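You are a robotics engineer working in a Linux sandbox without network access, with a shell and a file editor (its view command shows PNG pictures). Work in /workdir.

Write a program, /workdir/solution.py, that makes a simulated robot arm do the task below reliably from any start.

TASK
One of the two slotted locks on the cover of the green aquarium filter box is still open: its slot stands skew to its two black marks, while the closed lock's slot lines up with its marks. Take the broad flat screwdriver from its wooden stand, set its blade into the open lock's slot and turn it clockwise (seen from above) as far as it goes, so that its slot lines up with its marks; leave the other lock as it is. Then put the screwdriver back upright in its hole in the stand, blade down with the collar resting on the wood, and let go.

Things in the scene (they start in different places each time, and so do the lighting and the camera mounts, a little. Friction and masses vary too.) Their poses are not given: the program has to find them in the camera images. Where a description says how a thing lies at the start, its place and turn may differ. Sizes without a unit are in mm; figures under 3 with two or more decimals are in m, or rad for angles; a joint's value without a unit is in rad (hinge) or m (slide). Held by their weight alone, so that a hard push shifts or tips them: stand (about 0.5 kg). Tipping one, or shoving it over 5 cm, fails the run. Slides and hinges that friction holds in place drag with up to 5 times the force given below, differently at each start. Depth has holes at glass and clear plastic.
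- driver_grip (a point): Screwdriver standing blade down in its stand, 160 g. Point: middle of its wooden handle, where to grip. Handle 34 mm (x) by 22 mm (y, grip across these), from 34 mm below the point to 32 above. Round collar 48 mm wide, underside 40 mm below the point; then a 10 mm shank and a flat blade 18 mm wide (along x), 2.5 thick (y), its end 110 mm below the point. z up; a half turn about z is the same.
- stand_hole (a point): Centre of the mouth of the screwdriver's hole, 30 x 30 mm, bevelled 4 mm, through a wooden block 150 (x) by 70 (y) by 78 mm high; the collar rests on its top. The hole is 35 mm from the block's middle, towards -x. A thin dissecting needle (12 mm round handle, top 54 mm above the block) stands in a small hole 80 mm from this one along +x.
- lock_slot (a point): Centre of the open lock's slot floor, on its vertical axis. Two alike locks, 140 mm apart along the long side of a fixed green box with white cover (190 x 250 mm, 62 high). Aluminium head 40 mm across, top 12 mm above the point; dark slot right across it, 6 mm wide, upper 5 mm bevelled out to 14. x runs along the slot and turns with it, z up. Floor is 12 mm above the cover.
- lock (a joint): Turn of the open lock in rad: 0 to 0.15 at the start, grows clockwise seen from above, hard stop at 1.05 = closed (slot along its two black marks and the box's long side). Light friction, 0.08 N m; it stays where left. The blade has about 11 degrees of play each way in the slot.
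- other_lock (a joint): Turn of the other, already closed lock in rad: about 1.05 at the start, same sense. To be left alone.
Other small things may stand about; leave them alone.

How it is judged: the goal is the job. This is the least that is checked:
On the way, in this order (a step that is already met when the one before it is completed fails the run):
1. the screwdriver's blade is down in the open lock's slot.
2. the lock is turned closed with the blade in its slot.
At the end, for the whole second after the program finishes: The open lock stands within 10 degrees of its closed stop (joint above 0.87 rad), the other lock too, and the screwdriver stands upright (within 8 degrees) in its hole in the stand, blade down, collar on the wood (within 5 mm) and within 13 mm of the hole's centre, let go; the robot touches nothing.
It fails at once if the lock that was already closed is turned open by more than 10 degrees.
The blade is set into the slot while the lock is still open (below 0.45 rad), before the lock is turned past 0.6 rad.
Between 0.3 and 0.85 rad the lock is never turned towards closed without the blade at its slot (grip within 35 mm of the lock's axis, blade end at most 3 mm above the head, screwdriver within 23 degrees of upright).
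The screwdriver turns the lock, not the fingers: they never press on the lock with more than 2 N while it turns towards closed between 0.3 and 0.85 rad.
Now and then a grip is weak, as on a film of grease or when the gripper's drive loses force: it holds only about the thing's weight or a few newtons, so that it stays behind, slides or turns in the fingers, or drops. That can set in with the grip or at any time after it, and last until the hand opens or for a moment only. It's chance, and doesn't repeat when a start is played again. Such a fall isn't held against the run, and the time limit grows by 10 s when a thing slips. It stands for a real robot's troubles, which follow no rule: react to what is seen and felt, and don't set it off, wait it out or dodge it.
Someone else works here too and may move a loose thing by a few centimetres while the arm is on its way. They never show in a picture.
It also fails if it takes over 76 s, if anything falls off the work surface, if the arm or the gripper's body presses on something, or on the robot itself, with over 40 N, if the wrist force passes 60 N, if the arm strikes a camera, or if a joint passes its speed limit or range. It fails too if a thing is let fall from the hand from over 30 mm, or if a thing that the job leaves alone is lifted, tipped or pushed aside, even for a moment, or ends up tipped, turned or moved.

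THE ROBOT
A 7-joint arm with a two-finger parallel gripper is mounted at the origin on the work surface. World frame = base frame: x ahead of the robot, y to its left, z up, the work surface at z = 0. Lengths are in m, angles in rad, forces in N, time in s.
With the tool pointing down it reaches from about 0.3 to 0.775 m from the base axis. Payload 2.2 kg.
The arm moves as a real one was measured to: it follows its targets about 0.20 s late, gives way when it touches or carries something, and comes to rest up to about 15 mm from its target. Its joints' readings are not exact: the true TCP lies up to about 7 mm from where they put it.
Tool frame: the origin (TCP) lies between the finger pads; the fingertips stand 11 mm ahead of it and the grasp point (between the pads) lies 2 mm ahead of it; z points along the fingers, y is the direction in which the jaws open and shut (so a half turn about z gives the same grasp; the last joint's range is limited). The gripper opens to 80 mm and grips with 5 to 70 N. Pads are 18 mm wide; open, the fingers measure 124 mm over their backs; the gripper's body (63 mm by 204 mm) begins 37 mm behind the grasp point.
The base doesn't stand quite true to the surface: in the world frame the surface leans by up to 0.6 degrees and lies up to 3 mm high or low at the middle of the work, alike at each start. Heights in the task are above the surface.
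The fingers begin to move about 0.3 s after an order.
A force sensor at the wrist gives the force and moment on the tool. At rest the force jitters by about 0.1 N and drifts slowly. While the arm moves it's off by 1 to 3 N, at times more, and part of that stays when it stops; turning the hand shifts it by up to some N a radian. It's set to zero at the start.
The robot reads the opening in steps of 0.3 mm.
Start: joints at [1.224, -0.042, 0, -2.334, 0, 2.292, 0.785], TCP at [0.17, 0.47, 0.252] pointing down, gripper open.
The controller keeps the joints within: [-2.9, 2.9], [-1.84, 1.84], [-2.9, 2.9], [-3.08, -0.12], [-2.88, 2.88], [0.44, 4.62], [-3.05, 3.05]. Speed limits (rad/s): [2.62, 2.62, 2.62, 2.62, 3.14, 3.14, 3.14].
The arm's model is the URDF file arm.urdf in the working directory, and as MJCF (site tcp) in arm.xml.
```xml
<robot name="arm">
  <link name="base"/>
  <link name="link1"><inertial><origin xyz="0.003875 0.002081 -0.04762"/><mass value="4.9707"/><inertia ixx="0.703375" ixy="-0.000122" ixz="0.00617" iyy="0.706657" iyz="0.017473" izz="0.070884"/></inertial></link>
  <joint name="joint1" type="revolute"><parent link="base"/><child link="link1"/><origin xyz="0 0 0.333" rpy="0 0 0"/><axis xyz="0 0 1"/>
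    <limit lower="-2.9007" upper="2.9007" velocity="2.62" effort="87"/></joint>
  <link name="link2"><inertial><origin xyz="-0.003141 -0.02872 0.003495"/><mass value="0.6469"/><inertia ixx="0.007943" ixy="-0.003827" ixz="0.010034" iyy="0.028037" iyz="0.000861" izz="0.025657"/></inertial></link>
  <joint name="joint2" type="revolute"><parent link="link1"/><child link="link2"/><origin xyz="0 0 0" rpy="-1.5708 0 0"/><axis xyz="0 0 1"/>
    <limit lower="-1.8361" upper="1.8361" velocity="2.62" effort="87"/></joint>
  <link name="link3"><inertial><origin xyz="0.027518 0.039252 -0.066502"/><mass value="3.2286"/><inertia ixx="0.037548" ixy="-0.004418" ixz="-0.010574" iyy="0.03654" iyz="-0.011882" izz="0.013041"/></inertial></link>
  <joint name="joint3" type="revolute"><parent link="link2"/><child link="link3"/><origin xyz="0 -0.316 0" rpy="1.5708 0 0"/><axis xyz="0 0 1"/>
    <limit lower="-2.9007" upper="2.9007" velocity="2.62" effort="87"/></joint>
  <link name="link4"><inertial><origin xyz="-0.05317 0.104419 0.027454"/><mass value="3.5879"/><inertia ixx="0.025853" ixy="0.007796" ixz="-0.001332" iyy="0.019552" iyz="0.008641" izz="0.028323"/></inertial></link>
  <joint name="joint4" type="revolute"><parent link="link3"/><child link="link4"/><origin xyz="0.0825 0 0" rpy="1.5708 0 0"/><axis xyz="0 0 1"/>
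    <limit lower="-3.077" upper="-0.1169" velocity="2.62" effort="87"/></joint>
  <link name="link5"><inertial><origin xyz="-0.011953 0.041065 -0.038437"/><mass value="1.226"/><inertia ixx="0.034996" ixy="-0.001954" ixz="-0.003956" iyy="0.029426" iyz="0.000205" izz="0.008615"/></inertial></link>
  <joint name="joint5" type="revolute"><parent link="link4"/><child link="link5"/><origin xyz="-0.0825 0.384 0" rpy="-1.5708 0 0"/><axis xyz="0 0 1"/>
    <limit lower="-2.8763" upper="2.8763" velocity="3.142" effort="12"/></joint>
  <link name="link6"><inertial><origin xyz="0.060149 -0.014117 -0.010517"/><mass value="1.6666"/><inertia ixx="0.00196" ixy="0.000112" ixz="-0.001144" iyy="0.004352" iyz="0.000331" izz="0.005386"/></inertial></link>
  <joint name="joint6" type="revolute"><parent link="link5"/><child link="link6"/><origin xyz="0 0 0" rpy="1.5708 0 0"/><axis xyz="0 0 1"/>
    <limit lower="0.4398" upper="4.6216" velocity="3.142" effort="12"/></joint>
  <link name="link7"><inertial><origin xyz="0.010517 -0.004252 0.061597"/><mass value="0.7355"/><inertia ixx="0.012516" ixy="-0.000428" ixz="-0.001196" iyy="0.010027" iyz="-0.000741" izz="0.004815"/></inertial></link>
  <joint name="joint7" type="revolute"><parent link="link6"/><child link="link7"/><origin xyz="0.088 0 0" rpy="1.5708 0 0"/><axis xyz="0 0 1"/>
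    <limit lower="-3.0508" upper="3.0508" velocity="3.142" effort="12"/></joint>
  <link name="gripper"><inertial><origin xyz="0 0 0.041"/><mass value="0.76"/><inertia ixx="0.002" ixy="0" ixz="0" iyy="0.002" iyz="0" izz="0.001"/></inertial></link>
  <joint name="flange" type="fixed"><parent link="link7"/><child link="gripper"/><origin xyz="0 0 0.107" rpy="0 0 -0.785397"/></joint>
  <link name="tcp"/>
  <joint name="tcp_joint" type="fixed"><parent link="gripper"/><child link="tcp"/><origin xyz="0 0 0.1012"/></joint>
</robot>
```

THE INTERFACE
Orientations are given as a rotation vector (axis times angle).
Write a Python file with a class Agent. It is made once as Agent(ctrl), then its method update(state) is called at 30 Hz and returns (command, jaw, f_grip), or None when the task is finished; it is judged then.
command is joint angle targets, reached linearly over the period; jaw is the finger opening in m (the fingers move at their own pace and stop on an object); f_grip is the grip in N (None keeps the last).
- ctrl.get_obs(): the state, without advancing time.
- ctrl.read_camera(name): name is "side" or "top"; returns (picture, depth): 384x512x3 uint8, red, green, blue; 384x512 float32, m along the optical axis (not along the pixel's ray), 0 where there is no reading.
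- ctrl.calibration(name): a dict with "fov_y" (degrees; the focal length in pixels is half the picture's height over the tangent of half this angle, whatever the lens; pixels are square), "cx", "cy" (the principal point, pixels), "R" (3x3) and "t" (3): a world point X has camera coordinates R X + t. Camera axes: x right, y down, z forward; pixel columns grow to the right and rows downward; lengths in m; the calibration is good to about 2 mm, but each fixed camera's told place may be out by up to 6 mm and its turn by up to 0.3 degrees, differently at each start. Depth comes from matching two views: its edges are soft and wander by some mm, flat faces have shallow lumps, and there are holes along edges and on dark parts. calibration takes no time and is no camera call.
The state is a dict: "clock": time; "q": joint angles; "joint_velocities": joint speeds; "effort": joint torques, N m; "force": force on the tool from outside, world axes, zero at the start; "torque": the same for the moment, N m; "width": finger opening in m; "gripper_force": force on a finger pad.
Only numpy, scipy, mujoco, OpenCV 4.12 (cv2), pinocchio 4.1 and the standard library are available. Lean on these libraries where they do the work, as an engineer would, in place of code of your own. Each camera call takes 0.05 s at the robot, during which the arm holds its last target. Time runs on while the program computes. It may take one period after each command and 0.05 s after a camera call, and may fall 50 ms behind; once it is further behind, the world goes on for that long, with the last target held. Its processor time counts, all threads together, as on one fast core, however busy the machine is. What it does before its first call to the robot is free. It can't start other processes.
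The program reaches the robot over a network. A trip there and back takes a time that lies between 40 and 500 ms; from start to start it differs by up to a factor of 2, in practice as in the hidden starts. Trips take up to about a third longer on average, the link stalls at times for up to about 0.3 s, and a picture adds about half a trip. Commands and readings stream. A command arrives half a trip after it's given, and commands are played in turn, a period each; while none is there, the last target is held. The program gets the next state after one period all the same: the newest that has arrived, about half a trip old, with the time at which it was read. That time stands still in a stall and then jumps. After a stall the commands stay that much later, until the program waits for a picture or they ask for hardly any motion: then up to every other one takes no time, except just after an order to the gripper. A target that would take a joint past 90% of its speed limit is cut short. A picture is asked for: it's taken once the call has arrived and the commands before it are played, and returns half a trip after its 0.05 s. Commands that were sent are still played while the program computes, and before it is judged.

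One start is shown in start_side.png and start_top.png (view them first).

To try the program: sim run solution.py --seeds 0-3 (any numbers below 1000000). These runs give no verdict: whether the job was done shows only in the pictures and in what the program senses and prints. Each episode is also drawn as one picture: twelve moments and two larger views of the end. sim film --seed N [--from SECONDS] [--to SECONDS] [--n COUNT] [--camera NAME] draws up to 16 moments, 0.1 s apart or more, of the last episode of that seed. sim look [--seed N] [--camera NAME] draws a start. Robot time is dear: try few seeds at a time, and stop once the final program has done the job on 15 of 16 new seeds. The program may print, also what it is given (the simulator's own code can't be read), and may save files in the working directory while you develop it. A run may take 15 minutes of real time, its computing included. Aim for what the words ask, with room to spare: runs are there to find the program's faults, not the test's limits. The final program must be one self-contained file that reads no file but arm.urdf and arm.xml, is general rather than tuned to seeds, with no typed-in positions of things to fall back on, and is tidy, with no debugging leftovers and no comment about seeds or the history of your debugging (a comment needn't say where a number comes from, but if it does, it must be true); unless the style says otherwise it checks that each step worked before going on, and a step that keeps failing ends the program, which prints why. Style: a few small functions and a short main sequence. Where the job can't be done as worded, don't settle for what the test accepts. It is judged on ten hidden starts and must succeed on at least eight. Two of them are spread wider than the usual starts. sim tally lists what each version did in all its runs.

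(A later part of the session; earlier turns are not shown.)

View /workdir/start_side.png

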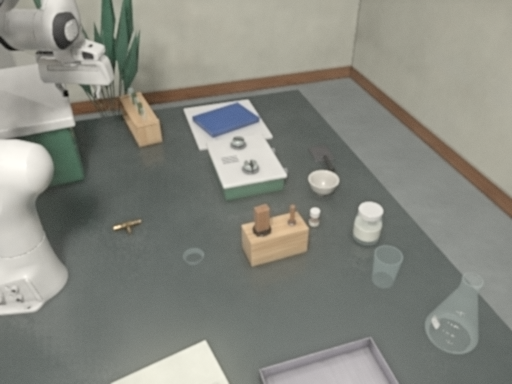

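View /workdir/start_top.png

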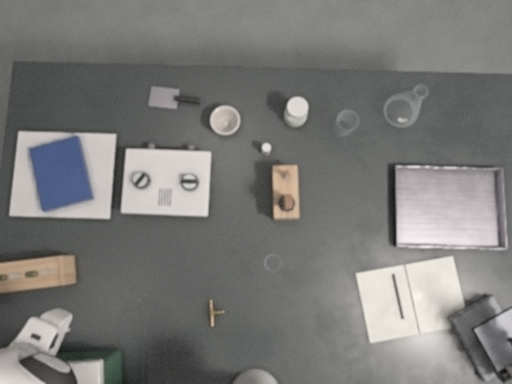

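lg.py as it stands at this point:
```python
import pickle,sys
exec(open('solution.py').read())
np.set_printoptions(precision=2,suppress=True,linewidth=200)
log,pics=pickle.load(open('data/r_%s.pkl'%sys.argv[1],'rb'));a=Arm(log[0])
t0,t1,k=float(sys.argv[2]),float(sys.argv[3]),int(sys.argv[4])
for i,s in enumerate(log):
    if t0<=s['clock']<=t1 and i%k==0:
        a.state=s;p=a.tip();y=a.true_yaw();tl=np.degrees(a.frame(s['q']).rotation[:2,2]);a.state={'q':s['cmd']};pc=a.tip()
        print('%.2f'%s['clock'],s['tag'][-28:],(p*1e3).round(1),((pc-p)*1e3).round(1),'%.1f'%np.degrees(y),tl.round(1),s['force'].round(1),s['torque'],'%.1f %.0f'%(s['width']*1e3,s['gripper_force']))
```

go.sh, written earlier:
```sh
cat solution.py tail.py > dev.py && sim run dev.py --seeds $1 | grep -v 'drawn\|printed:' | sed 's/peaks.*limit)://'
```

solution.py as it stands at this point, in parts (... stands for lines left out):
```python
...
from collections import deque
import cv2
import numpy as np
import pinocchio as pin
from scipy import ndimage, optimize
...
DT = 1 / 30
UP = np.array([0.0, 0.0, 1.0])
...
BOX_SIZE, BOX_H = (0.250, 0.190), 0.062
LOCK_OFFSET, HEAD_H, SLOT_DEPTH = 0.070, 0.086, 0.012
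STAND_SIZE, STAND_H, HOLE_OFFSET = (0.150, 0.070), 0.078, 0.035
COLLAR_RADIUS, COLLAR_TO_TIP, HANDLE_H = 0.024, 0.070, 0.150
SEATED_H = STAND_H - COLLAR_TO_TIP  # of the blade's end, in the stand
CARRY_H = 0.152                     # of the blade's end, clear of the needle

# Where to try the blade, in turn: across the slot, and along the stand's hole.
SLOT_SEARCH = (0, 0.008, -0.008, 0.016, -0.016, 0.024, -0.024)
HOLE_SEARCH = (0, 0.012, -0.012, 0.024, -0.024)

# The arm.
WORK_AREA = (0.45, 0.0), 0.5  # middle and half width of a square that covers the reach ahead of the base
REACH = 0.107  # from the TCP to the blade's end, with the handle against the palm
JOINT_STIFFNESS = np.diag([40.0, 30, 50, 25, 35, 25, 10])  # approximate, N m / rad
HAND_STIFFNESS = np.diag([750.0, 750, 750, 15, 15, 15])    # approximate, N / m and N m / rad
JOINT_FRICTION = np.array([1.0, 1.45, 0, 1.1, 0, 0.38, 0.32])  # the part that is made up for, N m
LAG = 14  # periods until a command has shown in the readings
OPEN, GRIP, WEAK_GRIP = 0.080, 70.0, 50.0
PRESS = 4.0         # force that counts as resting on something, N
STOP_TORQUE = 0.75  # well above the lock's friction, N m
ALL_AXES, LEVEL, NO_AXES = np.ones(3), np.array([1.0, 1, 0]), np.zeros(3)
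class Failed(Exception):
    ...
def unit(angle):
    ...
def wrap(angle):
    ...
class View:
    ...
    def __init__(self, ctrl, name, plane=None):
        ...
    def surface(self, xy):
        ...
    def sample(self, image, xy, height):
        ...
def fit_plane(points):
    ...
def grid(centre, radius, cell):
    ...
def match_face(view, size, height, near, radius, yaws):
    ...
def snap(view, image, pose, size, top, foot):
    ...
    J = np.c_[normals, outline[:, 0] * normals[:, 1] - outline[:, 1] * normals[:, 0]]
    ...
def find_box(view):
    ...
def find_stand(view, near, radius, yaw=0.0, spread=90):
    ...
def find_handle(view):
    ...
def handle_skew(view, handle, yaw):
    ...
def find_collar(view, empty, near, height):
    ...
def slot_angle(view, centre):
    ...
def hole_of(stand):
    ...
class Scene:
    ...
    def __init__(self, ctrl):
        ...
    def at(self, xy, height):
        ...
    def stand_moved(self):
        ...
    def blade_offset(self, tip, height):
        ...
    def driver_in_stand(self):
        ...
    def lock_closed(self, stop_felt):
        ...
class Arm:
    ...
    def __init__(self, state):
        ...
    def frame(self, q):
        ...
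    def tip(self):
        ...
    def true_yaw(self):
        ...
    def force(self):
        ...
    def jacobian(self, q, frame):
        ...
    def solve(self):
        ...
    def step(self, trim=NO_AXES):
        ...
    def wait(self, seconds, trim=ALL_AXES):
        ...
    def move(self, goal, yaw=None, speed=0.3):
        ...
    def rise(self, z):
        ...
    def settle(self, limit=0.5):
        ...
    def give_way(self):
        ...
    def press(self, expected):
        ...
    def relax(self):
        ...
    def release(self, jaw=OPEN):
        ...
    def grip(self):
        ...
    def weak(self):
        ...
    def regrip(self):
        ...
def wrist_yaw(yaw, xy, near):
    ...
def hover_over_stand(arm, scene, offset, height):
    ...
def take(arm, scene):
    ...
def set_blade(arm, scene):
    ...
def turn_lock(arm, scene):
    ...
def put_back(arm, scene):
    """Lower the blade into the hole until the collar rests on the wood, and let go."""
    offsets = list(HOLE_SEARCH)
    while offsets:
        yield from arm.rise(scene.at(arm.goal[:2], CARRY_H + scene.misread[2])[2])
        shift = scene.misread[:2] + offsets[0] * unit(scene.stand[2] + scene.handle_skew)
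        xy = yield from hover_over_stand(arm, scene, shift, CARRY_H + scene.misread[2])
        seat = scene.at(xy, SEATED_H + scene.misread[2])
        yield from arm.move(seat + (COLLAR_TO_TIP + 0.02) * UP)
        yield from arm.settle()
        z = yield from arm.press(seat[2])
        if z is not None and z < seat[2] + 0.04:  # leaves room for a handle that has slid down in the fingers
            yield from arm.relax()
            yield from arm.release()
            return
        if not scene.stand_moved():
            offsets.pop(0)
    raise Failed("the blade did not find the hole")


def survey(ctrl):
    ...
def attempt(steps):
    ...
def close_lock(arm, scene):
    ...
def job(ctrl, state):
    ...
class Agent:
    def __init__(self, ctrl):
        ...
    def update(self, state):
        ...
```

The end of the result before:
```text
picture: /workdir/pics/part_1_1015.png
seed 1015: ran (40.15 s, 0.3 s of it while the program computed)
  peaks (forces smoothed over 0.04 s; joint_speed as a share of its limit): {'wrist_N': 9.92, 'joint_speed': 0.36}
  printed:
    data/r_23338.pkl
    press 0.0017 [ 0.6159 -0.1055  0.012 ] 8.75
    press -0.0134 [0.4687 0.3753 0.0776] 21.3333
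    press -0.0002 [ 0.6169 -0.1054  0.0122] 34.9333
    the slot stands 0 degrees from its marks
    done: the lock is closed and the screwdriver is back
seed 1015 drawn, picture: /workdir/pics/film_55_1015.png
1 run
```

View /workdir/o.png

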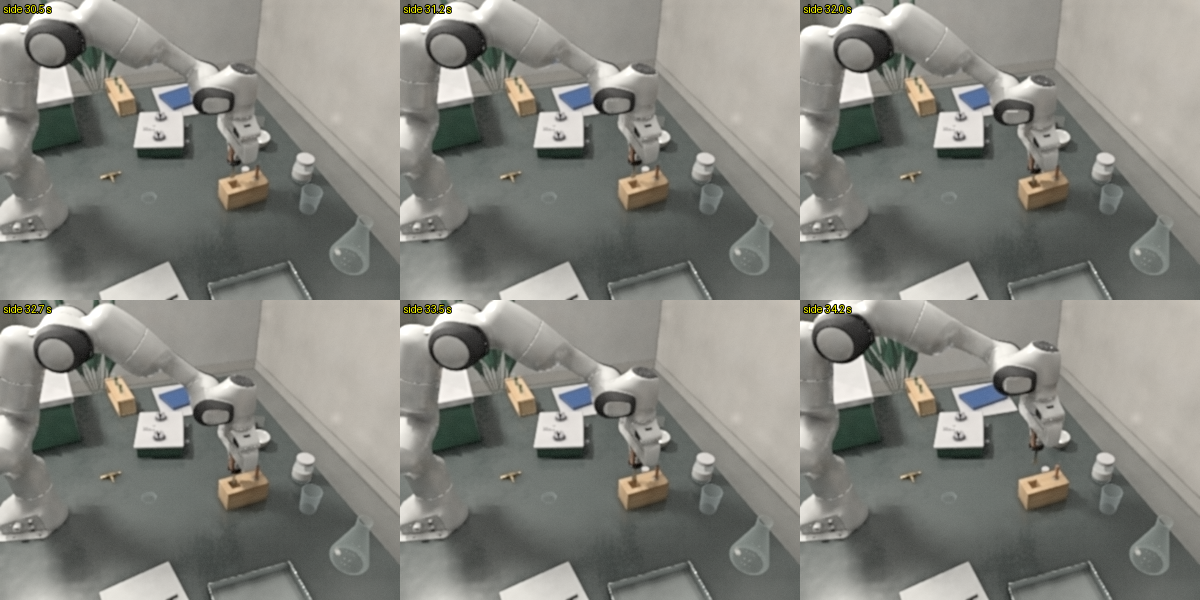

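```bash
cd /workdir; python lg.py 23338 9.6 11.5 3; python lg.py 23338 30.5 36.5 3; python - <<'E'
import cv2,numpy as np,pickle
im=cv2.imread('o.png');a=[cv2.resize(im[y+130:y+215,x+205:x+280],None,fx=5,fy=5,interpolation=cv2.INTER_CUBIC) for y,x in((0,400),(0,800),(300,0),(300,800))]
e=cv2.imread('pics/film_54_1015.png')[675:,600:];a.append(cv2.resize(e[195:322,308:420],(375,425),interpolation=cv2.INTER_CUBIC))
log,pics=pickle.load(open('data/r_23338.pkl','rb'));P=[p for p in pics if p[0]=='side']
b=[cv2.resize(p[2][166:275,262:358,::-1],(375,425),interpolation=cv2.INTER_CUBIC) for p in(P[0],P[2],P[4],P[5],P[6])]
cv2.imwrite('o2.png',np.vstack([np.hstack(a),np.hstack(b)]))
E
```

View /workdir/o2.png

```text
9.62 attempt/close_lock/take/grip [ 616.  -105.5   12.2] [-0.2 -0.2  2.8] 4.3 [ 0.5 -0.1] [-0.3  0.1  2.6] [-0.04  0.05 -0.01] 79.9 0
9.74 attempt/close_lock/take/grip [ 615.5 -105.4   12.4] [ 0.2 -0.2  2.7] 4.3 [ 0.4 -0. ] [ 0.2 -0.2  0.6] [-0.02 -0.01  0.  ] 79.9 0
9.84 attempt/close_lock/take/grip [ 615.1 -105.3   12.4] [ 0.7 -0.3  2.7] 4.3 [ 0.2 -0. ] [ 0.3 -0.1  0.3] [-0.    0.   -0.01] 79.9 0
9.93 attempt/close_lock/take/grip [ 614.9 -105.3   12.4] [ 0.9 -0.3  2.7] 4.3 [ 0.2 -0. ] [-0.  -0.3 -0.1] [-0. -0. -0.] 79.9 0
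10.04 attempt/close_lock/take/grip [ 614.8 -105.3   12.4] [ 0.9 -0.4  2.7] 4.3 [ 0.2 -0. ] [ 0.2 -0.2 -0. ] [-0.01 -0.    0.  ] 79.9 0
10.14 attempt/close_lock/take/grip [ 614.8 -105.3   12.4] [ 1.  -0.4  2.7] 4.3 [ 0.2 -0. ] [ 0.2 -0.1 -0. ] [-0.   -0.01 -0.01] 73.0 0
10.23 attempt/close_lock/take/grip [ 614.8 -105.3   12.4] [ 1.  -0.4  2.7] 4.3 [ 0.2 -0. ] [-0.1  0.  -0.2] [-0.01 -0.01 -0.  ] 64.3 0
10.32 attempt/close_lock/take/grip [ 614.8 -105.3   12.4] [ 1.  -0.4  2.7] 4.3 [ 0.2 -0. ] [ 0.1 -0.3 -0.1] [-0.01 -0.01 -0.  ] 56.1 0
10.44 attempt/close_lock/take/grip [ 614.8 -105.3   12.4] [ 1.  -0.4  2.7] 4.3 [ 0.2 -0. ] [ 0.1 -0.4  0.1] [ 0.   -0.01 -0.  ] 43.5 0
10.53 attempt/close_lock/take/grip [ 614.7 -105.3   12.4] [ 1.  -0.4  2.7] 4.3 [ 0.2 -0. ] [-0.  -0.2 -0.1] [-0.02 -0.   -0.  ] 34.3 0
10.64 pt/close_lock/take/grip/wait [ 614.7 -105.3   12.4] [ 1.  -0.4  2.7] 4.3 [ 0.2 -0. ] [ 0.  -0.2  0. ] [-0.05 -0.01 -0.  ] 23.6 0
10.73 pt/close_lock/take/grip/wait [ 614.7 -105.2   12.4] [ 1.  -0.4  2.6] 4.3 [ 0.1 -0. ] [-0.1 -0.2 -0.6] [-0.03 -0.03 -0.  ] 21.5 70
10.84 pt/close_lock/take/grip/wait [ 614.7 -105.2   12.4] [ 1.1 -0.4  2.7] 4.3 [ 0.1 -0. ] [ 0.  -0.5 -0.2] [-0.01 -0.05 -0.01] 21.5 70
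10.91 pt/close_lock/take/rise/move [ 614.7 -105.2   12.4] [ 1.1 -0.4  2.7] 4.3 [ 0.1 -0. ] [-0.1 -0.4 -0.4] [-0.02 -0.04 -0.01] 21.5 70
11.04 pt/close_lock/take/rise/move [ 614.7 -105.2   12.4] [ 1.  -0.4  5.1] 4.3 [ 0.1 -0. ] [ 0.  -0.4 -0.2] [-0.02 -0.04 -0.  ] 21.5 70
11.14 pt/close_lock/take/rise/move [ 614.7 -105.3   12.4] [ 1.  -0.4 12.6] 4.3 [ 0.1 -0. ] [ 0.  -0.1 -0.3] [-0.02 -0.03 -0.  ] 21.5 70
11.22 pt/close_lock/take/rise/move [ 614.7 -105.3   12.4] [ 1.  -0.4 23.9] 4.3 [ 0.1 -0. ] [-0.  -0.5 -0.2] [-0.03 -0.03 -0.01] 21.5 70
11.32 pt/close_lock/take/rise/move [ 614.7 -105.3   12.5] [ 0.9 -0.5 35.1] 4.3 [ 0.1 -0. ] [-0.1 -0.3 -0.9] [-0.02 -0.03  0.  ] 21.5 70
11.43 pt/close_lock/take/rise/move [ 614.5 -105.2   13. ] [ 1.1 -0.5 42.1] 4.3 [0. 0.] [-0.3 -0.8 -1.5] [-0.12  0.01 -0.01] 21.5 70
30.53 attempt/put_back/settle [ 612.6 -102.1   98.9] [ 7.2 -2.3  6.7] 4.3 [-0.5  0.1] [-0.4 -0.5 -1.9] [-0.01 -0.   -0.02] 21.5 70
30.63 attempt/put_back/settle [ 612.7 -102.1   98.9] [ 7.5 -2.6  7.1] 4.3 [-0.5  0.1] [-0.7 -0.7 -1.8] [-0.01 -0.   -0.02] 21.5 70
30.74 attempt/put_back/settle [ 613.  -102.1   99.2] [ 7.5 -2.8  7.2] 4.3 [-0.5  0.1] [-0.6 -0.4 -1.8] [-0.02 -0.   -0.02] 21.5 70
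30.82 ttempt/put_back/_press/press [ 613.6 -102.2   99.7] [ 8.6 -3.2  3.3] 4.3 [-0.4  0.1] [-0.3 -0.2 -1.6] [-0.02  0.   -0.02] 21.5 70
30.94 ttempt/put_back/_press/press [ 614.7 -102.4  100.7] [ 5.9 -3.  -2.5] 4.3 [-0.3  0.1] [-0.6 -0.1 -1.2] [-0.02 -0.01 -0.01] 21.5 70
31.04 ttempt/put_back/_press/press [ 615.7 -102.6  101.6] [ 3.1 -2.7 -8.2] 4.3 [-0.2  0.1] [-0.5 -0.4 -1.2] [-0.02 -0.02 -0.02] 21.5 70
31.14 ttempt/put_back/_press/press [ 616.  -102.6  101.8] [  2.4  -2.8 -13. ] 4.3 [-0.1  0.1] [ 0.2 -0.5 -0.8] [-0.02 -0.05 -0.02] 21.5 70
31.23 ttempt/put_back/_press/press [ 615.6 -102.6  100.8] [  2.6  -3.  -16.5] 4.3 [-0.2  0.1] [-0.5 -0.8 -0.9] [-0.01  0.   -0.03] 21.5 70
31.33 ttempt/put_back/_press/press [ 615.6 -102.8   98.3] [  2.6  -3.1 -18.4] 4.3 [-0.3  0.1] [ 0.2 -0.1 -0.4] [-0.02 -0.03  0.  ] 21.5 70
31.44 ttempt/put_back/_press/press [ 615.4 -103.    93.6] [  2.7  -3.  -18.3] 4.3 [-0.3  0.1] [ 0.1 -0.3 -1.4] [-0.01 -0.01 -0.01] 21.5 70
31.53 ttempt/put_back/_press/press [ 615.  -103.1   88.9] [  3.   -3.  -18.1] 4.3 [-0.3  0.1] [-0.5 -0.7 -1.2] [-0.03 -0.02 -0.02] 21.5 70
31.62 ttempt/put_back/_press/press [ 614.8 -103.2   84.7] [  3.2  -3.1 -18.4] 4.2 [-0.3  0.1] [-0.2 -0.4 -1.6] [-0.02 -0.01 -0.01] 21.5 70
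31.74 ttempt/put_back/_press/press [ 614.6 -103.4   78.7] [  3.4  -3.  -16.9] 4.2 [-0.3  0.1] [-0.1 -0.4 -1.5] [-0.01 -0.   -0.01] 21.5 70
31.83 ttempt/put_back/_press/press [ 614.6 -103.6   74.6] [  3.4  -3.  -17.3] 4.2 [-0.3  0.1] [-0.3 -0.6 -1.2] [-0.02 -0.02 -0.01] 21.5 70
31.94 ttempt/put_back/_press/press [ 614.5 -103.7   69.9] [  3.4  -2.9 -17. ] 4.2 [-0.3  0.1] [-0.1 -0.4 -0.8] [-0.02 -0.02 -0.01] 21.5 70
32.04 ttempt/put_back/_press/press [ 614.7 -103.9   65.8] [  3.2  -2.9 -17.4] 4.2 [-0.3  0.1] [-2.7  0.   9.3] [0.22 0.6  0.01] 21.5 70
32.13 ttempt/put_back/_press/press [ 615.7 -104.2   65.9] [  2.2  -2.6 -17.5] 4.2 [-0.1  0.1] [-1.1  0.6  3.4] [ 0.12  0.27 -0.  ] 21.5 70
32.24 ttempt/put_back/_press/press [ 616.2 -104.3   65.5] [  1.7  -2.5 -17.1] 4.2 [0.  0.1] [-1.6  0.1  6.1] [0.15 0.45 0.01] 21.5 70
32.34 ttempt/put_back/_press/press [ 616.7 -104.4   65.1] [  1.   -2.3 -16.6] 4.2 [0.2 0. ] [-2.4 -0.2  7.8] [ 0.21  0.55 -0.01] 21.5 70
32.43 ttempt/put_back/_press/press [ 616.7 -104.5   64.2] [  0.8  -2.2 -15.6] 4.2 [0.2 0. ] [ 0.5 -1.5 -0.2] [-0.17 -0.06 -0.01] 21.5 70
32.54 ttempt/put_back/_press/press [ 615.3 -104.9   57.1] [  2.4  -1.8 -13.2] 4.1 [0.  0.1] [-0.5 -1.1 -1.7] [-0.06 -0.   -0.01] 21.5 70
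32.64 ttempt/put_back/_press/press [ 614.1 -104.9   50.4] [  3.6  -1.8 -11.1] 4.1 [-0.2  0.1] [-0.3 -0.9 -1.7] [-0.18 -0.02 -0.  ] 21.5 70
32.74 ttempt/put_back/_press/press [ 613.7 -104.9   47. ] [  4.   -1.8 -12.2] 4.1 [-0.3  0.1] [-0.1 -0.6 -1.2] [-0.15 -0.02 -0.01] 21.5 70
32.84 ttempt/put_back/_press/press [ 613.9 -104.9   45.5] [  3.9  -1.8 -15.1] 4.1 [-0.3  0.1] [ 0.6 -0.4 -1.1] [-0.06 -0.01 -0.  ] 21.5 70
32.93 ttempt/put_back/_press/press [ 614.2 -105.    43.6] [  3.6  -1.7 -15.2] 4.1 [-0.3  0.1] [ 0.1 -0.4 -1.4] [-0.02 -0.02  0.  ] 21.5 70
33.02 ttempt/put_back/_press/press [ 614.3 -105.    40.5] [  3.5  -1.7 -14.1] 4.1 [-0.2  0.1] [ 0.2 -0.3 -1.4] [-0.02 -0.01 -0.01] 21.5 70
33.12 ttempt/put_back/_press/press [ 614.2 -105.    36.1] [  3.6  -1.7 -11.7] 4.1 [-0.3  0.1] [-0.1 -0.3 -0.8] [-0.03 -0.02 -0.01] 21.5 70
33.24 ttempt/put_back/_press/press [ 614.  -105.    30.9] [ 3.9 -1.8 -8.5] 4.1 [-0.3  0.1] [-0.2 -0.7 -1.8] [-0.01 -0.   -0.01] 21.5 70
33.34 ttempt/put_back/_press/press [ 614.  -104.9   27.7] [ 4.  -1.9 -7.3] 4.1 [-0.3  0.1] [-0.8 -0.9 -1.3] [-0.03 -0.02 -0.02] 21.5 70
33.42 ttempt/put_back/_press/press [ 614.  -104.9   25.8] [ 4.1 -1.9 -7.4] 4.1 [-0.3  0.1] [-0.6 -0.8 -1.4] [-0.02 -0.01 -0.02] 21.5 70
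33.53 ttempt/put_back/_press/press [ 614.1 -105.    24. ] [ 4.1 -1.9 -7.6] 4.1 [-0.3  0.1] [-0.  -0.5 -1.2] [-0.02 -0.01 -0.01] 21.5 70
33.62 ttempt/put_back/_press/press [ 614.1 -105.    22.5] [ 4.2 -1.9 -8.1] 4.1 [-0.3  0.1] [-0.  -0.8 -1.1] [-0.02 -0.02 -0.01] 21.5 70
33.74 ttempt/put_back/_press/press [ 614.2 -105.    20.5] [ 4.2 -1.9 -8.1] 4.1 [-0.3  0.1] [-0.4 -0.6 -1.5] [-0.01 -0.02 -0.01] 21.5 70
33.84 ttempt/put_back/_press/press [ 614.2 -105.    18.6] [ 4.3 -1.9 -8.2] 4.1 [-0.3  0.1] [-0.4 -0.4 -1.3] [-0.01 -0.01 -0.02] 21.5 70
33.91 ttempt/put_back/_press/press [ 614.2 -105.    17.3] [ 4.5 -2.  -8.9] 4.1 [-0.3  0.1] [-0.  -0.9 -1.4] [-0.02 -0.01 -0.02] 21.5 70
34.04 ttempt/put_back/_press/press [ 614.1 -105.    14.7] [ 4.7 -2.  -8.2] 4.1 [-0.3  0.1] [-0.5 -0.1 -1.9] [-0.01 -0.01 -0.01] 21.5 70
34.13 ttempt/put_back/_press/press [ 614.1 -105.    12.8] [ 5.  -2.1 -8.4] 4.1 [-0.3  0.1] [-0.3 -0.2 -1.3] [-0.01 -0.01 -0.01] 21.5 70
34.24 ttempt/put_back/_press/press [ 614.9 -105.1   12.5] [  4.3  -2.  -10.1] 4.1 [-0.2  0.1] [-0.6 -0.1  1.4] [-0.01  0.04 -0.01] 21.5 70
34.34 ttempt/put_back/_press/press [ 615.3 -105.1   12.4] [  4.   -1.9 -12. ] 4.1 [-0.1  0.1] [-0.4 -0.3  1.8] [-0.    0.05 -0.  ] 21.5 70
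34.44 ttempt/put_back/_press/press [ 615.8 -105.2   12.3] [  3.6  -1.8 -13.2] 4.1 [0.  0.1] [-0.9 -0.1  3.2] [-0.    0.12 -0.01] 21.5 70
34.54 ttempt/put_back/_press/press [ 616.2 -105.3   12.3] [  3.3  -1.8 -13.2] 4.1 [0.1 0.1] [-1.3 -0.1  4.3] [ 0.01  0.16 -0.  ] 21.5 70
34.64 ttempt/put_back/_press/press [ 616.5 -105.3   12.2] [  2.9  -1.7 -13.2] 4.1 [0.1 0.1] [-1.5  0.3  5.4] [ 0.01  0.23 -0.  ] 21.5 70
34.73 ttempt/put_back/_press/press [ 616.8 -105.4   12.2] [  2.7  -1.7 -13.1] 4.1 [0.2 0. ] [-1.4  0.2  6.1] [ 0.01  0.27 -0.01] 21.5 70
34.84 ttempt/put_back/_press/press [ 616.9 -105.4   12.2] [  2.4  -1.6 -13.1] 4.1 [0.2 0. ] [-1.7  0.1  5.9] [ 0.01  0.28 -0.01] 21.5 70
34.93 attempt/put_back/relax/move [ 616.9 -105.4   12.2] [  2.2  -1.6 -13. ] 4.1 [0.2 0. ] [-1.5 -0.1  6.1] [ 0.01  0.29 -0.01] 21.5 70
35.03 attempt/put_back/relax/move [ 616.9 -105.4   12.2] [ 0.3 -1.2 -9.3] 4.1 [0.2 0. ] [-1.8 -0.   5.9] [ 0.01  0.29 -0.01] 21.5 70
35.13 attempt/put_back/relax/move [ 616.9 -105.4   12.2] [-1.8 -0.8 -0.8] 4.1 [0.2 0. ] [-1.6  0.1  6. ] [ 0.01  0.29 -0.01] 21.5 70
35.24 attempt/put_back/relax/move [ 616.9 -105.4   12.2] [ 0.4 -1.2  4.2] 4.1 [0.2 0. ] [-1.5  0.   6. ] [ 0.01  0.3  -0.01] 21.5 70
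35.34 attempt/put_back/relax/move [ 616.9 -105.4   12.2] [ 0.8 -1.2  6.8] 4.1 [0.2 0. ] [-1.7 -0.1  6.1] [ 0.    0.29 -0.01] 21.5 70
35.42 attempt/put_back/release [ 616.9 -105.4   12.3] [ 0.8 -1.2  7.1] 4.1 [0.2 0. ] [-1.1 -0.1  4. ] [-0.02  0.15 -0.01] 21.5 70
35.53 attempt/put_back/release [ 617.  -105.4   12.4] [ 0.8 -1.2  6.9] 4.1 [0.2 0. ] [-0.1 -0.1 -0.7] [-0.04 -0.04 -0.01] 21.5 70
35.62 attempt/put_back/release [ 616.6 -105.4   12.5] [ 1.1 -1.3  6.8] 4.1 [0.1 0.1] [-0.3 -0.2 -1.4] [-0.02 -0.   -0.02] 21.5 70
35.73 attempt/put_back/release [ 616.4 -105.3   12.7] [ 1.4 -1.3  6.7] 4.1 [0.  0.1] [-0.6 -0.6 -1.3] [-0.01  0.01 -0.02] 21.5 70
35.84 attempt/put_back/release [ 616.4 -105.3   12.8] [ 1.4 -1.3  6.6] 4.1 [-0.   0.1] [-0.5 -0.4 -1.2] [-0.01 -0.   -0.02] 21.5 70
35.94 attempt/put_back/release [ 616.4 -105.3   12.9] [ 1.3 -1.3  6.5] 4.1 [-0.   0.1] [-0.7 -0.3 -0.1] [-0.01  0.03 -0.01] 23.3 0
36.03 attempt/put_back/release [ 617.2 -105.5   13.5] [ 0.5 -1.2  5.9] 4.1 [0.1 0.1] [-0.4 -0.2  0.1] [-0.02 -0.01 -0.02] 31.0 0
36.14 attempt/put_back/release [ 618.  -105.6   14.1] [-0.2 -1.   5.2] 4.1 [0.1 0.1] [-0.  -0.   0.2] [-0.01 -0.02 -0.  ] 41.5 0
36.24 attempt/put_back/release [ 618.3 -105.6   14.4] [-0.5 -1.   5. ] 4.1 [0.1 0. ] [-0.  -0.4  0.1] [-0. -0. -0.] 51.5 0
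36.34 attempt/put_back/release [ 618.2 -105.7   14.4] [-0.5 -1.   5. ] 4.1 [0.1 0. ] [-0.2 -0.1 -0.1] [-0.   -0.01 -0.01] 61.4 0
36.44 rise/move [ 618.2 -105.7   14.4] [-0.5 -1.   5. ] 4.1 [0.1 0. ] [-0.  -0.2  0. ] [-0.01 -0.   -0.01] 71.4 0
```

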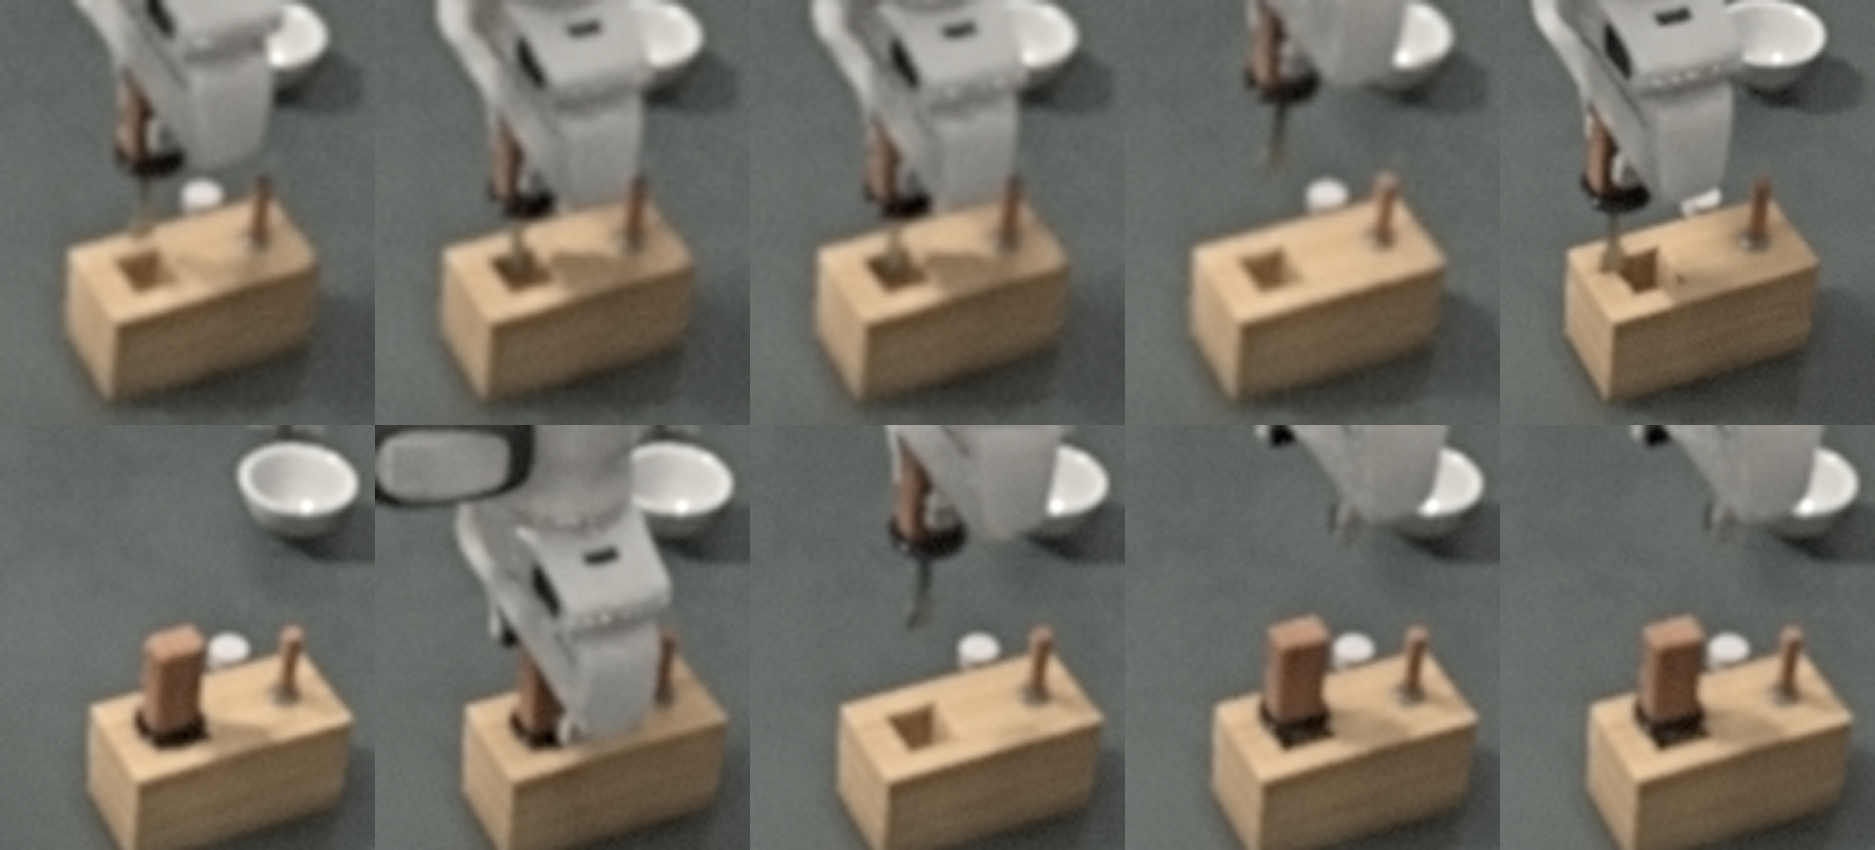

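```bash
cd /workdir; cat > edit9.py <<'E'
exec(open('ed.py').read())
rep('''across the slot, and along the stand's hole.''','''across the slot, and (along, across) the blade at the stand's hole.''')
rep('HOLE_SEARCH = (0, 0.012, -0.012, 0.024, -0.024)','HOLE_SEARCH = ((0, 0), (0, -0.008), (0, 0.008), (0.012, 0), (-0.012, 0), (0.024, 0), (-0.024, 0))')
rep('''    """Lower the blade into the hole until the collar rests on the wood, and let go."""''','''    """Lower the blade into the hole until the collar rests on the wood, and let go.

    If the blade or the end of the shank catches on the rim, lift and try a little to the side."""''')
rep('''        shift = scene.misread[:2] + offsets[0] * unit(scene.stand[2] + scene.handle_skew)
''','''        (along, across), yaw = offsets[0], scene.stand[2] + scene.handle_skew
        shift = scene.misread[:2] + along * unit(yaw) + across * unit(yaw + np.pi / 2)
''')
save()
E
python edit9.py; cat > fE.py <<'E'
_p = put_back
def put_back(arm, scene):
    scene.misread[1] += .004
    yield from _p(arm, scene)
E
cat solution.py common.py fE.py tail.py > devE.py; sim run devE.py --seeds 1015 | grep -v 'printed:\|drawn' | sed 's/peaks.*limit)://'
```

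```text
seed 1015: ran (44.47 s, 0.24 s of it while the program computed)
   {'wrist_N': 9.96, 'joint_speed': 0.36}
    data/r_24268.pkl
    press 0.0017 [ 0.6158 -0.1054  0.0121] 8.6583
    press -0.0134 [0.4691 0.3748 0.0776] 20.5
    press 0.0695 [ 0.6181 -0.1002  0.0819] 31.5083
    press -0.0002 [ 0.6184 -0.1096  0.0122] 39.125
    the slot stands 0 degrees from its marks
    done: the lock is closed and the screwdriver is back
1 run
```

```bash
cd /workdir; md5sum solution.py; for r in 2000-2007 2008-2015; do sim run solution.py --seeds $r | grep -v 'printed:\|drawn' | sed 's/peaks.*limit)://'; done; python - <<'E'
import cv2,glob,numpy as np
T=[]
for s in range(2000,2016):
    im=cv2.imread(sorted(glob.glob('pics/film_*_%d.png'%s))[-1]);e=im[675:]
    t=np.hstack([e[130:380,110:410],e[140:390,780:1060]]);t=cv2.resize(t,None,fx=1.15,fy=1.15,interpolation=cv2.INTER_CUBIC);cv2.putText(t,str(s),(5,20),0,.7,(0,255,255),2);T.append(t)
T+=[T[0]*0]*2
cv2.imwrite('o.png',np.vstack([np.hstack(T[i:i+3]) for i in range(0,18,3)]))
E
```

View /workdir/o.png

```text
93f0e9a9653c320c5f582f1b4bfa7408  solution.py
seed 2000: ran (36.85 s, 0.36 s of it while the program computed)
   {'wrist_N': 8.84, 'joint_speed': 0.5}
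    the slot stands 0 degrees from its marks
    done: the lock is closed and the screwdriver is back
seed 2001: ran (43.41 s, 0.27 s of it while the program computed)
   {'wrist_N': 11.32, 'joint_speed': 0.44}
    the slot stands 0 degrees from its marks
    done: the lock is closed and the screwdriver is back
seed 2002: ran (38.84 s, 0.32 s of it while the program computed)
   {'wrist_N': 9.15, 'joint_speed': 0.39}
    the slot stands 1 degrees from its marks
    done: the lock is closed and the screwdriver is back
seed 2003: ran (41.93 s, 0.28 s of it while the program computed)
   {'wrist_N': 7.81, 'joint_speed': 0.54}
    the slot stands 0 degrees from its marks
    done: the lock is closed and the screwdriver is back
seed 2004: ran (38.87 s, 0.19 s of it while the program computed)
   {'wrist_N': 10.85, 'joint_speed': 0.54}
    the slot stands 0 degrees from its marks
    done: the lock is closed and the screwdriver is back
seed 2005: ran (37.36 s, 0.17 s of it while the program computed)
   {'wrist_N': 8.15, 'joint_speed': 0.53}
    the slot stands 0 degrees from its marks
    done: the lock is closed and the screwdriver is back
seed 2006: ran (40.37 s, 0.19 s of it while the program computed)
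   {'wrist_N': 10.61, 'joint_speed': 0.45}
    the slot stands 1 degrees from its marks
    done: the lock is closed and the screwdriver is back
seed 2007: ran (37.58 s, 0.2 s of it while the program computed)
   {'wrist_N': 13.18, 'joint_speed': 0.46}
    the slot stands 2 degrees from its marks
    done: the lock is closed and the screwdriver is back
8 run
seed 2008: ran (37.14 s, 0.24 s of it while the program computed)
   {'wrist_N': 9.51, 'joint_speed': 0.49}
    the slot stands 1 degrees from its marks
    done: the lock is closed and the screwdriver is back
seed 2009: ran (38.06 s, 0.12 s of it while the program computed)
   {'wrist_N': 11.08, 'joint_speed': 0.56}
    the slot stands 1 degrees from its marks
    done: the lock is closed and the screwdriver is back
seed 2010: ran (41.21 s, 0.26 s of it while the program computed)
   {'wrist_N': 11.18, 'joint_speed': 0.47}
    the slot stands 0 degrees from its marks
    done: the lock is closed and the screwdriver is back
seed 2011: ran (35.8 s, 0.28 s of it while the program computed)
   {'wrist_N': 9.03, 'joint_speed': 0.48}
    the slot stands 0 degrees from its marks
    done: the lock is closed and the screwdriver is back
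seed 2012: ran (36.46 s, 0.2 s of it while the program computed)
   {'wrist_N': 8.25, 'joint_speed': 0.47}
    the slot stands 0 degrees from its marks
    done: the lock is closed and the screwdriver is back
seed 2013: ran (64.23 s, 0.33 s of it while the program computed)
   {'wrist_N': 13.73, 'joint_speed': 0.45}
    the grip is weak: gripping again
    the grip is weak: gripping again
    the slot stands 0 degrees from its marks
    done: the lock is closed and the screwdriver is back
seed 2014: ran (36.4 s, 0.28 s of it while the program computed)
   {'wrist_N': 11.61, 'joint_speed': 0.52}
    the slot stands 1 degrees from its marks
    done: the lock is closed and the screwdriver is back
seed 2015: ran (41.23 s, 0.19 s of it while the program computed)
   {'wrist_N': 7.91, 'joint_speed': 0.55}
    the slot stands 0 degrees from its marks
    done: the lock is closed and the screwdriver is back
8 run
```

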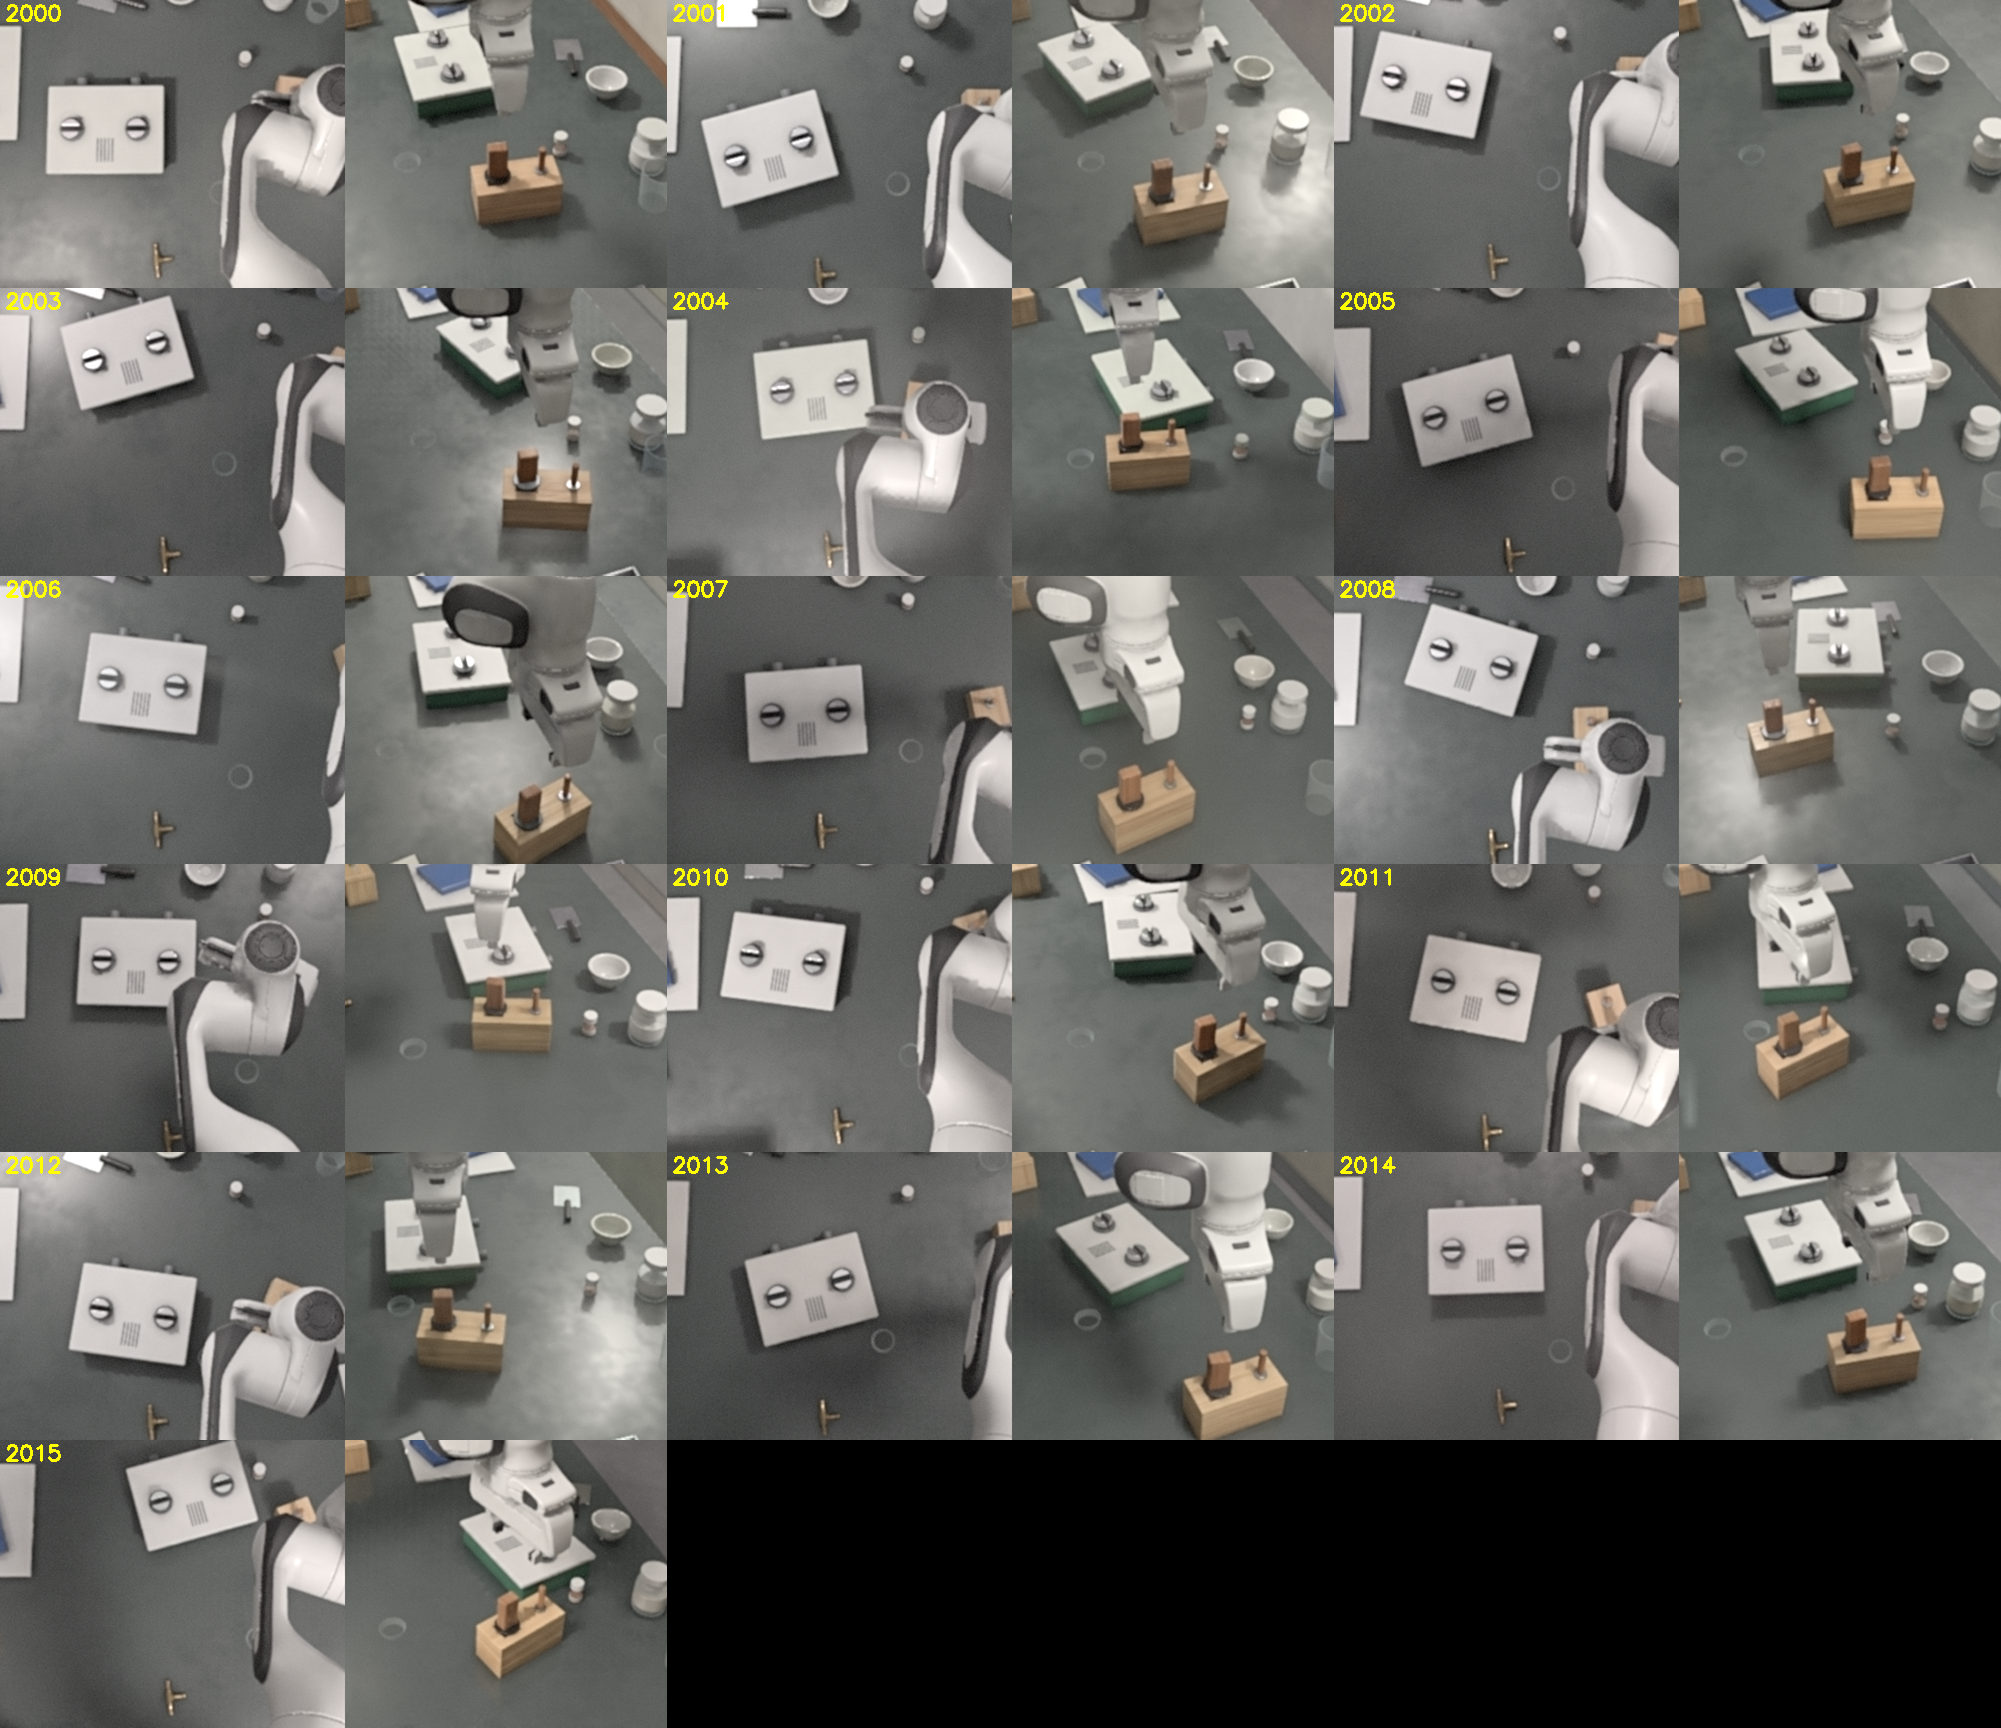

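```bash
cd /workdir; sim film --seed 2013 --from 10 --to 62 --n 16 --camera side; cp pics/$(ls -t pics | head -1) /tmp/f.png; sim tally | tail -30; mkdir -p dev; mv base.py arm.py ex.py grab.py v*.py edit*.py ed.py f[A-E].py dev*.py common.py tail.py idn.py rep.py tune.py lg.py lim.py off.py go.sh b?.txt o*.png data dev/; rm -rf __pycache__; ls; md5sum solution.py; grep -n -i 'dbg\|seed' solution.py; wc -l solution.py
```

View /tmp/f.png

```text
picture: /workdir/pics/part_2_2013.png
versions 1-4: 16 runs
version 5, dev.py: 8 runs, on seeds 6-13; peak wrist force 11 N, highest fall 0 mm, largest shift of a thing to be left alone 0 mm
version 6, dev.py: 8 runs, on seeds 12,14-20; peak wrist force 13 N, highest fall 0 mm, largest shift of a thing to be left alone 0 mm
version 7, devA.py: 1 runs, on seeds 30; peak wrist force 14 N, highest fall 0 mm, largest shift of a thing to be left alone 0 mm
version 8, devB.py: 1 runs, on seeds 31; peak wrist force 12 N, highest fall 0 mm, largest shift of a thing to be left alone 0 mm
version 9, devC.py: 1 runs, on seeds 32; peak wrist force 13 N, highest fall 0 mm, largest shift of a thing to be left alone 1 mm
version 10, devD.py: 1 runs, on seeds 33; peak wrist force 12 N, highest fall 0 mm, largest shift of a thing to be left alone 0 mm
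version 11, devC.py: 1 runs, on seeds 32; peak wrist force 11 N, highest fall 0 mm, largest shift of a thing to be left alone 1 mm
version 12, devD.py: 1 runs, on seeds 33; peak wrist force 12 N, highest fall 0 mm, largest shift of a thing to be left alone 0 mm
version 13, solution.py: 16 runs, on seeds 1000-1015; peak wrist force 14 N, highest fall 0 mm, largest shift of a thing to be left alone 0 mm
version 14, dev.py: 1 runs, on seeds 1015; peak wrist force 10 N, highest fall 0 mm, largest shift of a thing to be left alone 0 mm
version 15, devE.py: 1 runs, on seeds 1015; peak wrist force 10 N, highest fall 0 mm, largest shift of a thing to be left alone 0 mm
version 16, solution.py as it stands: 16 runs, on seeds 2000-2015; peak wrist force 14 N, highest fall 0 mm, largest shift of a thing to be left alone 0 mm
arm.urdf
arm.xml
dev
pics
solution.py
start_side.png
start_top.png
93f0e9a9653c320c5f582f1b4bfa7408  solution.py
579 solution.py
```

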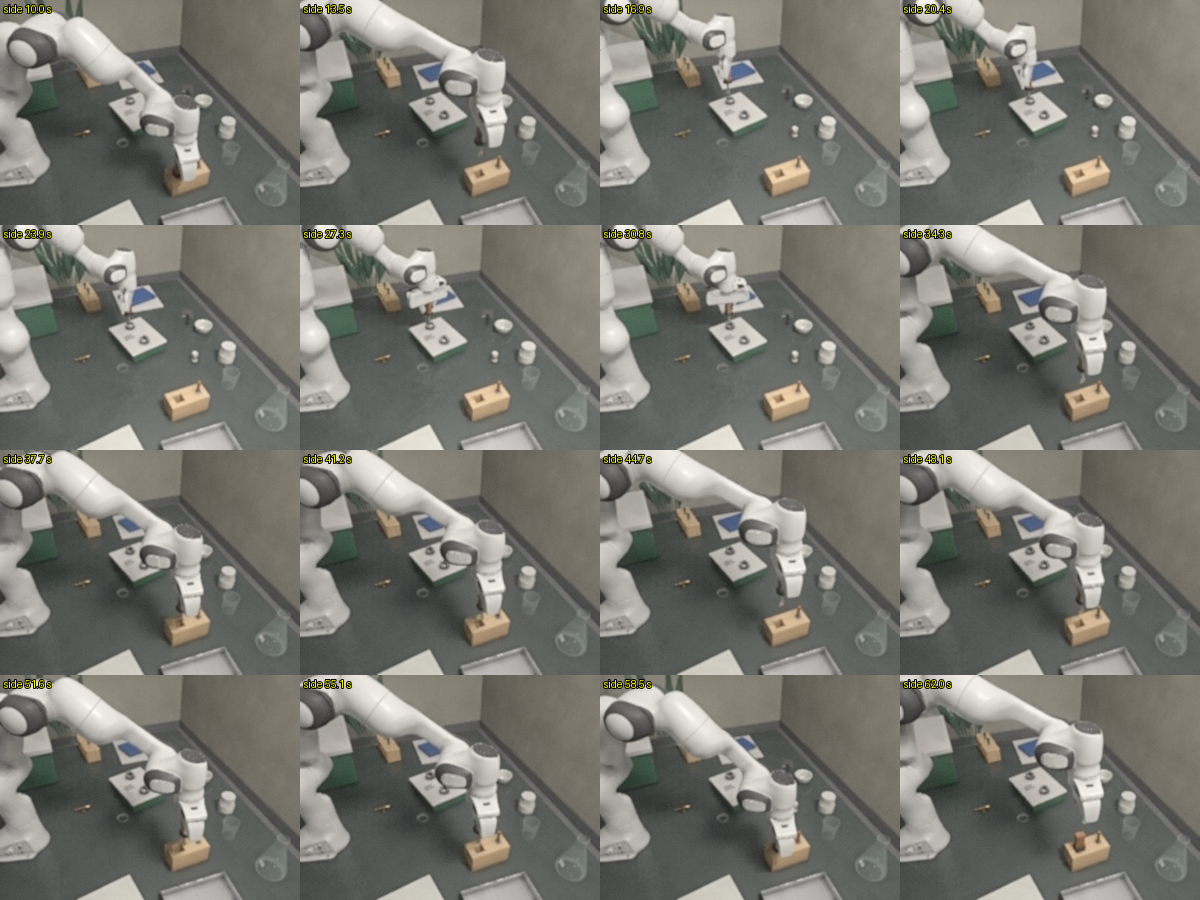

